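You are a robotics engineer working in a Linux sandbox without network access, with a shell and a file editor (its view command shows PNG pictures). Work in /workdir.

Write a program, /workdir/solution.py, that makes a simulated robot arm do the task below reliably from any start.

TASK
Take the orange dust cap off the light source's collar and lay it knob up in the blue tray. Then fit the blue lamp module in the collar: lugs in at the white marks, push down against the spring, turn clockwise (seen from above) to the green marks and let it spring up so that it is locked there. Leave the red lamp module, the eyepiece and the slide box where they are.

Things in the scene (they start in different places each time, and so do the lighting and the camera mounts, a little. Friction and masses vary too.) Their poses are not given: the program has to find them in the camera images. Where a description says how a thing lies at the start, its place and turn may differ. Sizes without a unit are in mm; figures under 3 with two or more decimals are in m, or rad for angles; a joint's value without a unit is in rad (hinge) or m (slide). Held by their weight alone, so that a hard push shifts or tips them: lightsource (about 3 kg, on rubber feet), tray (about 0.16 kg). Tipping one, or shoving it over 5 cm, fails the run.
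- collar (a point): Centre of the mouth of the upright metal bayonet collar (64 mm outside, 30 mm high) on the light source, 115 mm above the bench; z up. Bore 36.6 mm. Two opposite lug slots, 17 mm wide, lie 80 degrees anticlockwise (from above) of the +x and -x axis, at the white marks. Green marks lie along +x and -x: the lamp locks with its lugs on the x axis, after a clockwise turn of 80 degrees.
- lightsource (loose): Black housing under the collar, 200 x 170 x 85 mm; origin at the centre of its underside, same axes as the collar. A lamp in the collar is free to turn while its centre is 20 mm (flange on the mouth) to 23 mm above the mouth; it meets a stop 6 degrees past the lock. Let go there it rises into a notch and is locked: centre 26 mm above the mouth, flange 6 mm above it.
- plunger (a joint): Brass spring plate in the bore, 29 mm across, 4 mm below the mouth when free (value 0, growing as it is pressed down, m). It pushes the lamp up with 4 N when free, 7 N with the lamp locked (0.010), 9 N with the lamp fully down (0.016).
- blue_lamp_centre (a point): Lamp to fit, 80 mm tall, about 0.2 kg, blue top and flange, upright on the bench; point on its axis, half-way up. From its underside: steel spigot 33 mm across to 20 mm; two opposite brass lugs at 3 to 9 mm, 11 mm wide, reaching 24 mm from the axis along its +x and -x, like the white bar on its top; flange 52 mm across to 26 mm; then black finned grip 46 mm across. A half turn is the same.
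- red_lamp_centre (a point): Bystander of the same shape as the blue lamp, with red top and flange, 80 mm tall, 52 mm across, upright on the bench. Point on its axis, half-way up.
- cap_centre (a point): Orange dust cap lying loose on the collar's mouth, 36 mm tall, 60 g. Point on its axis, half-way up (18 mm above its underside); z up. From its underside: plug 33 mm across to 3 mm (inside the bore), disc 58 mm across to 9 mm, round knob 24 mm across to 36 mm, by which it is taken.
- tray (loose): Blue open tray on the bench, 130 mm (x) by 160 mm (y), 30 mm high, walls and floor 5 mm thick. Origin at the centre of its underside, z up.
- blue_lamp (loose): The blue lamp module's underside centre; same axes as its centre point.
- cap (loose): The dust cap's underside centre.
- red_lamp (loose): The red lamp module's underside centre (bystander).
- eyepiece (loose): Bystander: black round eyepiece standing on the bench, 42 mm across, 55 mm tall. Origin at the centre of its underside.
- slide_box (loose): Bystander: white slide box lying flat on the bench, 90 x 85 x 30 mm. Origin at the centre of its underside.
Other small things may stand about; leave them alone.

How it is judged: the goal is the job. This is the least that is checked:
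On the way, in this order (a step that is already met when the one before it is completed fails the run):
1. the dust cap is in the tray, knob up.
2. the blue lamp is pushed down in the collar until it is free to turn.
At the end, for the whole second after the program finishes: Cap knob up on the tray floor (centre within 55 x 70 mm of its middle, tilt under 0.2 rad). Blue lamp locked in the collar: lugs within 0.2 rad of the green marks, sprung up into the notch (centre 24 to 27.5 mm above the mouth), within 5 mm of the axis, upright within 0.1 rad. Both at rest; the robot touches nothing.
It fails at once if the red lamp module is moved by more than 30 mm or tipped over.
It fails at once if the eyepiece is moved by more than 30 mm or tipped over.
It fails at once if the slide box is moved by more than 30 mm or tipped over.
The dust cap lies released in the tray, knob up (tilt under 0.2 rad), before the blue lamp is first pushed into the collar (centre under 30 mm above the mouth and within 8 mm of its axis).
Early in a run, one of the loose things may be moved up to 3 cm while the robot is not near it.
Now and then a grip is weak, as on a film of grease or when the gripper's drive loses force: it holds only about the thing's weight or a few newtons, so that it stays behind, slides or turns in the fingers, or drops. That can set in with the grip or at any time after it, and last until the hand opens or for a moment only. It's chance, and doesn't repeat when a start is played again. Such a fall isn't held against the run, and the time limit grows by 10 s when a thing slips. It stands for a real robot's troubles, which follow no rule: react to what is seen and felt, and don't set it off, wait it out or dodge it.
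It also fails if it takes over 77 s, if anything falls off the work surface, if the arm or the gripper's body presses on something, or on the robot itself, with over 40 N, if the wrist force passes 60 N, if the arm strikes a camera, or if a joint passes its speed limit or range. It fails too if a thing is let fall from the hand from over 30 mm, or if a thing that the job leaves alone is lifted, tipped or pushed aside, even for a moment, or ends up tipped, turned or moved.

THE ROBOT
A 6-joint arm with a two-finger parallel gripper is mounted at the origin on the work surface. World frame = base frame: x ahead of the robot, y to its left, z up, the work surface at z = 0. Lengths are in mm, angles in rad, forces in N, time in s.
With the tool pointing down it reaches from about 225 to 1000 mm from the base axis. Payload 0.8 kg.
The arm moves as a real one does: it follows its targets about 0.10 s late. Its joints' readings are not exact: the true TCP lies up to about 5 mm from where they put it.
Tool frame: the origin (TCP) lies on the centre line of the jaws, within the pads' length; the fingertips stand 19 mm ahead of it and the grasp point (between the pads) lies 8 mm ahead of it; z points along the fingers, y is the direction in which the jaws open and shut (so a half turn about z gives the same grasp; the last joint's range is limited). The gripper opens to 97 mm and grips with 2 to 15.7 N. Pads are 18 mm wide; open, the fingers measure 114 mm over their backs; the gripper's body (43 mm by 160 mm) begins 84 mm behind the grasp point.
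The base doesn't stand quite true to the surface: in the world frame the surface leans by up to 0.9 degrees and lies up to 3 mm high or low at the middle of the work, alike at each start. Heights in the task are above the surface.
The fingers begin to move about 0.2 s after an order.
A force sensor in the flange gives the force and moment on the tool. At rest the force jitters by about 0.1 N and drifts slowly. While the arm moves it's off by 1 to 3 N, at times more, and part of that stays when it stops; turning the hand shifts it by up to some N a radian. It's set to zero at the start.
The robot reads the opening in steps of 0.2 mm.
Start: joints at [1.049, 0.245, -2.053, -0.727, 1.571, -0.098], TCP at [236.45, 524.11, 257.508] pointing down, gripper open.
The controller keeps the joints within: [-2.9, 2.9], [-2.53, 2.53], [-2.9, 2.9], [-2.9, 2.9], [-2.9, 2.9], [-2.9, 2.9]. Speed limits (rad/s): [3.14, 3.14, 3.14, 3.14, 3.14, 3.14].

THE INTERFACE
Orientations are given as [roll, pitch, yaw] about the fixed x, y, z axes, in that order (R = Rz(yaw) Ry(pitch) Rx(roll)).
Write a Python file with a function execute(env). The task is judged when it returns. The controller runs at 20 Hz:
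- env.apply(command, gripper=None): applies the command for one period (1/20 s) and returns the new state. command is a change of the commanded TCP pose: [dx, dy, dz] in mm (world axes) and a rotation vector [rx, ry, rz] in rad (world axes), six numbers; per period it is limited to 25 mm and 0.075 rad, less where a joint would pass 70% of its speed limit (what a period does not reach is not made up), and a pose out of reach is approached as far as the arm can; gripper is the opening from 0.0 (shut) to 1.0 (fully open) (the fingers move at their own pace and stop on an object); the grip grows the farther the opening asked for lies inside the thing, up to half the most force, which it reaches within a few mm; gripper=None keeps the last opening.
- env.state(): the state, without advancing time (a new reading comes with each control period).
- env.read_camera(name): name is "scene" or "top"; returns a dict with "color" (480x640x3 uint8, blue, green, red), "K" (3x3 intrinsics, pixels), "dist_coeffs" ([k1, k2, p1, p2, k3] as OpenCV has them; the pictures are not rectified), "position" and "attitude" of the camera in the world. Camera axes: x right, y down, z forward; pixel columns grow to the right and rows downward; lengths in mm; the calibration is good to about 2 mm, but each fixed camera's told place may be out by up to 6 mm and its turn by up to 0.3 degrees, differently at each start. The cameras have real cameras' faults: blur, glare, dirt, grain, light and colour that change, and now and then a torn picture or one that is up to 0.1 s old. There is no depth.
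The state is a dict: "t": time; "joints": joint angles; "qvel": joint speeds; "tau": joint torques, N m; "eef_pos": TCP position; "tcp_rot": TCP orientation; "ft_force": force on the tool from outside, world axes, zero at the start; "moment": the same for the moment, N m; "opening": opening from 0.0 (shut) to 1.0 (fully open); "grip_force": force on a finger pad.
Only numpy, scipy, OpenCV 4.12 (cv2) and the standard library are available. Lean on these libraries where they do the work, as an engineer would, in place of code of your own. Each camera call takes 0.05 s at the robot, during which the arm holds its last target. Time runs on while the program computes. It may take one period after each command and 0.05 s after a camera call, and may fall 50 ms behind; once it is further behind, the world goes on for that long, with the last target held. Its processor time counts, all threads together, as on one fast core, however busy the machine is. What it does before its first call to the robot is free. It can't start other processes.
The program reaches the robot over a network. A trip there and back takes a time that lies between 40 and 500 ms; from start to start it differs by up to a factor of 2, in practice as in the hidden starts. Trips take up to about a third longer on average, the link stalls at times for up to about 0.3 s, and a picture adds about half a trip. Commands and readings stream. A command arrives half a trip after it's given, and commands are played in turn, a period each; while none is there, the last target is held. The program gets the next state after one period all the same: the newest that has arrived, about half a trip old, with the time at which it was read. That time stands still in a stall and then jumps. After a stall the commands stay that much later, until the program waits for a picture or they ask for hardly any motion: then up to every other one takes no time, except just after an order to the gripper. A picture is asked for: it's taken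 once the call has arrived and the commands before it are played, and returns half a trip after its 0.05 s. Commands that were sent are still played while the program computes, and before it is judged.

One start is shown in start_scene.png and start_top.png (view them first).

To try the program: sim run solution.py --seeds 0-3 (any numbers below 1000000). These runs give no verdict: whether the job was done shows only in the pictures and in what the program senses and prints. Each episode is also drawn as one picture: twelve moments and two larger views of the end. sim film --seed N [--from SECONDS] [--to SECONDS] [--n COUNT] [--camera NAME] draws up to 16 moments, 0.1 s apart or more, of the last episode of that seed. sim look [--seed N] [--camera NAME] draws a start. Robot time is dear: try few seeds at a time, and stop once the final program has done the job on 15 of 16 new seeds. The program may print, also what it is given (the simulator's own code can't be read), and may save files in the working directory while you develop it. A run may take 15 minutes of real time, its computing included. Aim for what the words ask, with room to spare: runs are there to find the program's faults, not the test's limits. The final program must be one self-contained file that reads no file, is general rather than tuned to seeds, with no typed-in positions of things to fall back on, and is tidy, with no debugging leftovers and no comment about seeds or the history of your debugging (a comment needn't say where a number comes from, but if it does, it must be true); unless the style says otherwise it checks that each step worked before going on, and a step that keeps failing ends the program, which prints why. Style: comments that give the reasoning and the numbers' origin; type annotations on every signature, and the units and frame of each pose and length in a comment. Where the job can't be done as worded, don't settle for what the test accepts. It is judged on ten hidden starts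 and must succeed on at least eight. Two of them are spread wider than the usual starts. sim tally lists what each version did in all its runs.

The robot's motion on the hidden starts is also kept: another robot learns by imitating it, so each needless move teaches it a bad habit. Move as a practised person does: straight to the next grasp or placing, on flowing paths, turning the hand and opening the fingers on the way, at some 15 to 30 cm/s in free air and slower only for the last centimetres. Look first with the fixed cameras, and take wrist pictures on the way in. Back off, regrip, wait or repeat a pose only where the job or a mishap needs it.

View /workdir/start_scene.png

View /workdir/start_top.png

```bash
cd /workdir; ls -la; sim --help; sim run --help; sim look --help; sim film --help; nproc; python3 -V
```

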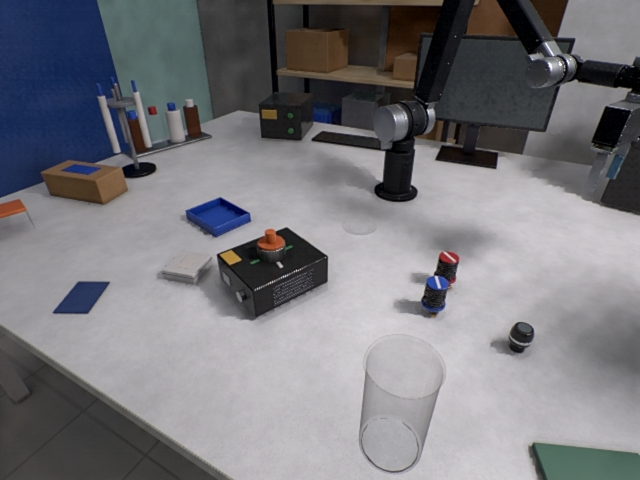

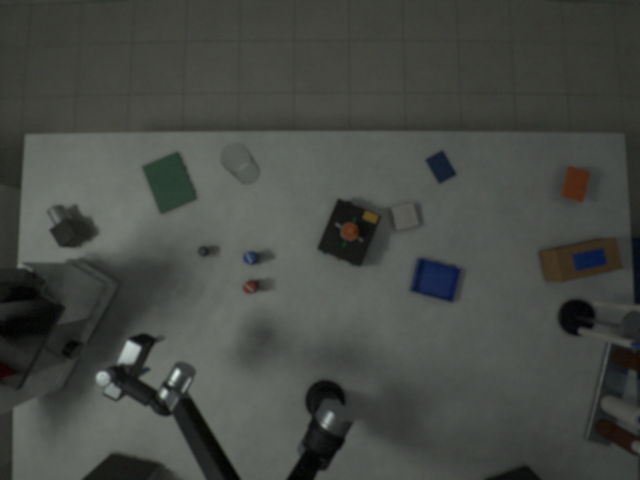

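```text
total 676
drwxr-xr-x  3 agent agent   4096 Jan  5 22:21 .
drwxr-xr-x 23 root  root    4096 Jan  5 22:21 ..
drwxr-xr-x  2 agent agent   4096 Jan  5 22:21 pics
-rw-r--r--  1 agent agent 357353 Jan  1  1970 start_scene.png
-rw-r--r--  1 agent agent 316357 Jan  1  1970 start_top.png
usage: sim [-h] {run,look,film,tally} ...

positional arguments:
  {run,look,film,tally}

options:
  -h, --help            show this help message and exit
usage: sim run [-h] [--seeds SEEDS] [--film] program

positional arguments:
  program

options:
  -h, --help     show this help message and exit
  --seeds SEEDS
  --film
usage: sim look [-h] [--seed SEED] [--camera CAMERA]

options:
  -h, --help       show this help message and exit
  --seed SEED
  --camera CAMERA
usage: sim film [-h] [--seed SEED] [--from START] [--to STOP] [--n N]
                [--camera CAMERA]

options:
  -h, --help       show this help message and exit
  --seed SEED
  --from START
  --to STOP
  --n N
  --camera CAMERA
4
Python 3.13.15
```

```bash
cd /workdir; mkdir -p data; cat > probe.py <<'E'
import pickle, time, numpy as np, os
def execute(env):
    out={'s':env.state(),'im':[]}
    for i in range(3):
        for n in ('scene','top'):
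            c=env.read_camera(n); out['im'].append((n,c))
            if i==0: print(n,{k:np.round(v,3).tolist() for k,v in c.items() if k!='color'})
        print(env.state()['t'])
    print(env.state())
    fn='/workdir/data/p_%d.pkl'%time.time_ns(); print(fn)
    pickle.dump(out,open(fn,'wb'))
E
time sim run probe.py --seeds 0-3; ls data pics; sim tally
```

```text
seed 0: ran (2.04 s)
  peaks (forces smoothed over 0.04 s; joint_speed as a share of its limit): {'wrist_N': 0.01, 'joint_speed': 0.0}
  printed:
    scene {'K': [[388.57, 0.0, 314.81], [0.0, 388.52, 244.15], [0.0, 0.0, 1.0]], 'dist_coeffs': [-0.05, 0.052, -0.0, 0.001, -0.015], 'position': [1216.051, 356.591, 595.552], 'attitude': [-2.159, -0.019, 2.076]}
    top {'K': [[334.286, 0.0, 321.5], [0.0, 334.286, 245.5], [0.0, 0.0, 1.0]], 'dist_coeffs': [-0.03, 0.0, 0.0, 0.0, 0.0], 'position': [510.114, -15.214, 1240.995], 'attitude': [-3.09, 0.002, -1.578]}
    0.2083
    0.4833
    0.7167
    {'t': 0.7167, 'joints': array([ 1.04861114,  0.24580706, -2.05323953, -0.72615421,  1.57081309,
           -0.0984053 ]), 'qvel': array([-0.00033035,  0.00075624,  0.00068705,  0.00022199, -0.00068553,
            0.00200408]), 'tau': array([-2.35699030e-01, -1.36790015e+01,  7.96804908e+00, -1.47690022e+00,
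           -2.27789695e-02,  1.17469106e-02]), 'eef_pos': array([236.20299257, 523.69826199, 256.71643412]), 'tcp_rot': array([-3.14137005e+00,  2.08426847e-03,  1.14701666e+00]), 'ft_force': array([0.03531449, 0.02392101, 0.06936138]), 'moment': array([ 0.00238041,  0.00243821, -0.00199171]), 'grip_force': 0.0, 'opening': 1.000890637945319}
    /workdir/data/p_1799187696879107599.pkl
seed 1: ran (2.02 s)
  peaks (forces smoothed over 0.04 s; joint_speed as a share of its limit): {'wrist_N': 0.01, 'joint_speed': 0.0}
  printed:
    scene {'K': [[388.57, 0.0, 314.81], [0.0, 388.52, 244.15], [0.0, 0.0, 1.0]], 'dist_coeffs': [-0.05, 0.052, -0.0, 0.001, -0.015], 'position': [1218.28, 335.355, 557.042], 'attitude': [-2.137, -0.018, 2.038]}
    top {'K': [[334.286, 0.0, 321.5], [0.0, 334.286, 245.5], [0.0, 0.0, 1.0]], 'dist_coeffs': [-0.03, 0.0, 0.0, 0.0, 0.0], 'position': [492.919, -4.739, 1262.358], 'attitude': [-3.081, 0.007, -1.591]}
    0.2083
    0.45
    0.6917
    {'t': 0.6917, 'joints': array([ 1.04861213,  0.24579538, -2.05324334, -0.72616542,  1.5708175 ,
           -0.0984019 ]), 'qvel': array([ 0.00039212, -0.00055118,  0.00041418,  0.00022025, -0.00015263,
            0.00036435]), 'tau': array([-2.32312234e-01, -1.36555188e+01,  7.94754380e+00, -1.50854710e+00,
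            7.36225299e-03,  4.71036125e-03]), 'eef_pos': array([236.2018668 , 523.69914185, 256.72303934]), 'tcp_rot': array([-3.14136753e+00,  2.06484066e-03,  1.14701425e+00]), 'ft_force': array([-0.04337194, -0.00561355,  0.01917714]), 'moment': array([4.03342914e-06, 9.38672095e-04, 9.93155810e-03]), 'grip_force': 0.0, 'opening': 1.000890637945319}
    /workdir/data/p_1799187696451566213.pkl
seed 2: ran (2.28 s)
  peaks (forces smoothed over 0.04 s; joint_speed as a share of its limit): {'wrist_N': 0.01, 'joint_speed': 0.0}
  printed:
    scene {'K': [[388.57, 0.0, 314.81], [0.0, 388.52, 244.15], [0.0, 0.0, 1.0]], 'dist_coeffs': [-0.05, 0.052, -0.0, 0.001, -0.015], 'position': [1235.149, 362.815, 581.068], 'attitude': [-2.144, 0.009, 2.078]}
    top {'K': [[334.286, 0.0, 321.5], [0.0, 334.286, 245.5], [0.0, 0.0, 1.0]], 'dist_coeffs': [-0.03, 0.0, 0.0, 0.0, 0.0], 'position': [504.426, 12.192, 1267.577], 'attitude': [-3.085, -0.021, -1.556]}
    0.3667
    0.65
    0.95
    {'t': 0.95, 'joints': array([ 1.04861622,  0.24579756, -2.0532408 , -0.72615971,  1.57081524,
           -0.09839901]), 'qvel': array([ 5.87577021e-04, -7.16305785e-05,  4.07929044e-04, -4.96110747e-04,
            6.76000559e-04, -2.29282120e-04]), 'tau': array([-2.19796251e-01, -1.36664017e+01,  7.97584820e+00, -1.49635313e+00,
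            9.12711502e-03, -8.99849412e-03]), 'eef_pos': array([236.20015514, 523.69997909, 256.72210021]), 'tcp_rot': array([-3.14136926e+00,  2.07039543e-03,  1.14701544e+00]), 'ft_force': array([0.1426157 , 0.13706611, 0.10109945]), 'moment': array([ 0.00200089, -0.00363661, -0.00050778]), 'grip_force': 0.0, 'opening': 1.000890637945319}
    /workdir/data/p_1799187696515645989.pkl
seed 3: ran (1.98 s)
  peaks (forces smoothed over 0.04 s; joint_speed as a share of its limit): {'wrist_N': 0.01, 'joint_speed': 0.0}
  printed:
    scene {'K': [[388.57, 0.0, 314.81], [0.0, 388.52, 244.15], [0.0, 0.0, 1.0]], 'dist_coeffs': [-0.05, 0.052, -0.0, 0.001, -0.015], 'position': [1234.391, 347.368, 582.283], 'attitude': [-2.15, -0.004, 2.067]}
    top {'K': [[334.286, 0.0, 321.5], [0.0, 334.286, 245.5], [0.0, 0.0, 1.0]], 'dist_coeffs': [-0.03, 0.0, 0.0, 0.0, 0.0], 'position': [517.467, -4.61, 1268.219], 'attitude': [-3.115, 0.014, -1.548]}
    0.2083
    0.4333
    0.6667
    {'t': 0.6667, 'joints': array([ 1.04862034,  0.24579555, -2.0532344 , -0.72616767,  1.57080848,
           -0.09840207]), 'qvel': array([ 8.72930403e-04, -2.25783908e-04,  1.36638187e-04, -1.01061579e-03,
            3.59471435e-04,  7.21728213e-05]), 'tau': array([-2.19267161e-01, -1.36511267e+01,  7.96568508e+00, -1.46653363e+00,
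           -4.21507823e-03, -2.99400670e-02]), 'eef_pos': array([236.20135998, 523.70419319, 256.72731964]), 'tcp_rot': array([-3.14137760e+00,  2.05475692e-03,  1.14702262e+00]), 'ft_force': array([0.0734109 , 0.1421654 , 0.12755781]), 'moment': array([-0.00075074,  0.00099596, -0.00394447]), 'grip_force': 0.0, 'opening': 1.000890637945319}
    /workdir/data/p_1799187696829216643.pkl
4 run
data:
p_1799187696451566213.pkl
p_1799187696515645989.pkl
p_1799187696829216643.pkl
p_1799187696879107599.pkl

pics:
version 1, probe.py: 4 runs, on seeds 0-3; peak wrist force 0 N, highest fall 0 mm, largest shift of a thing to be left alone 0 mm
The program as it stands hasn't run.

real	0m5.798s
user	0m0.025s
sys	0m0.004s
```

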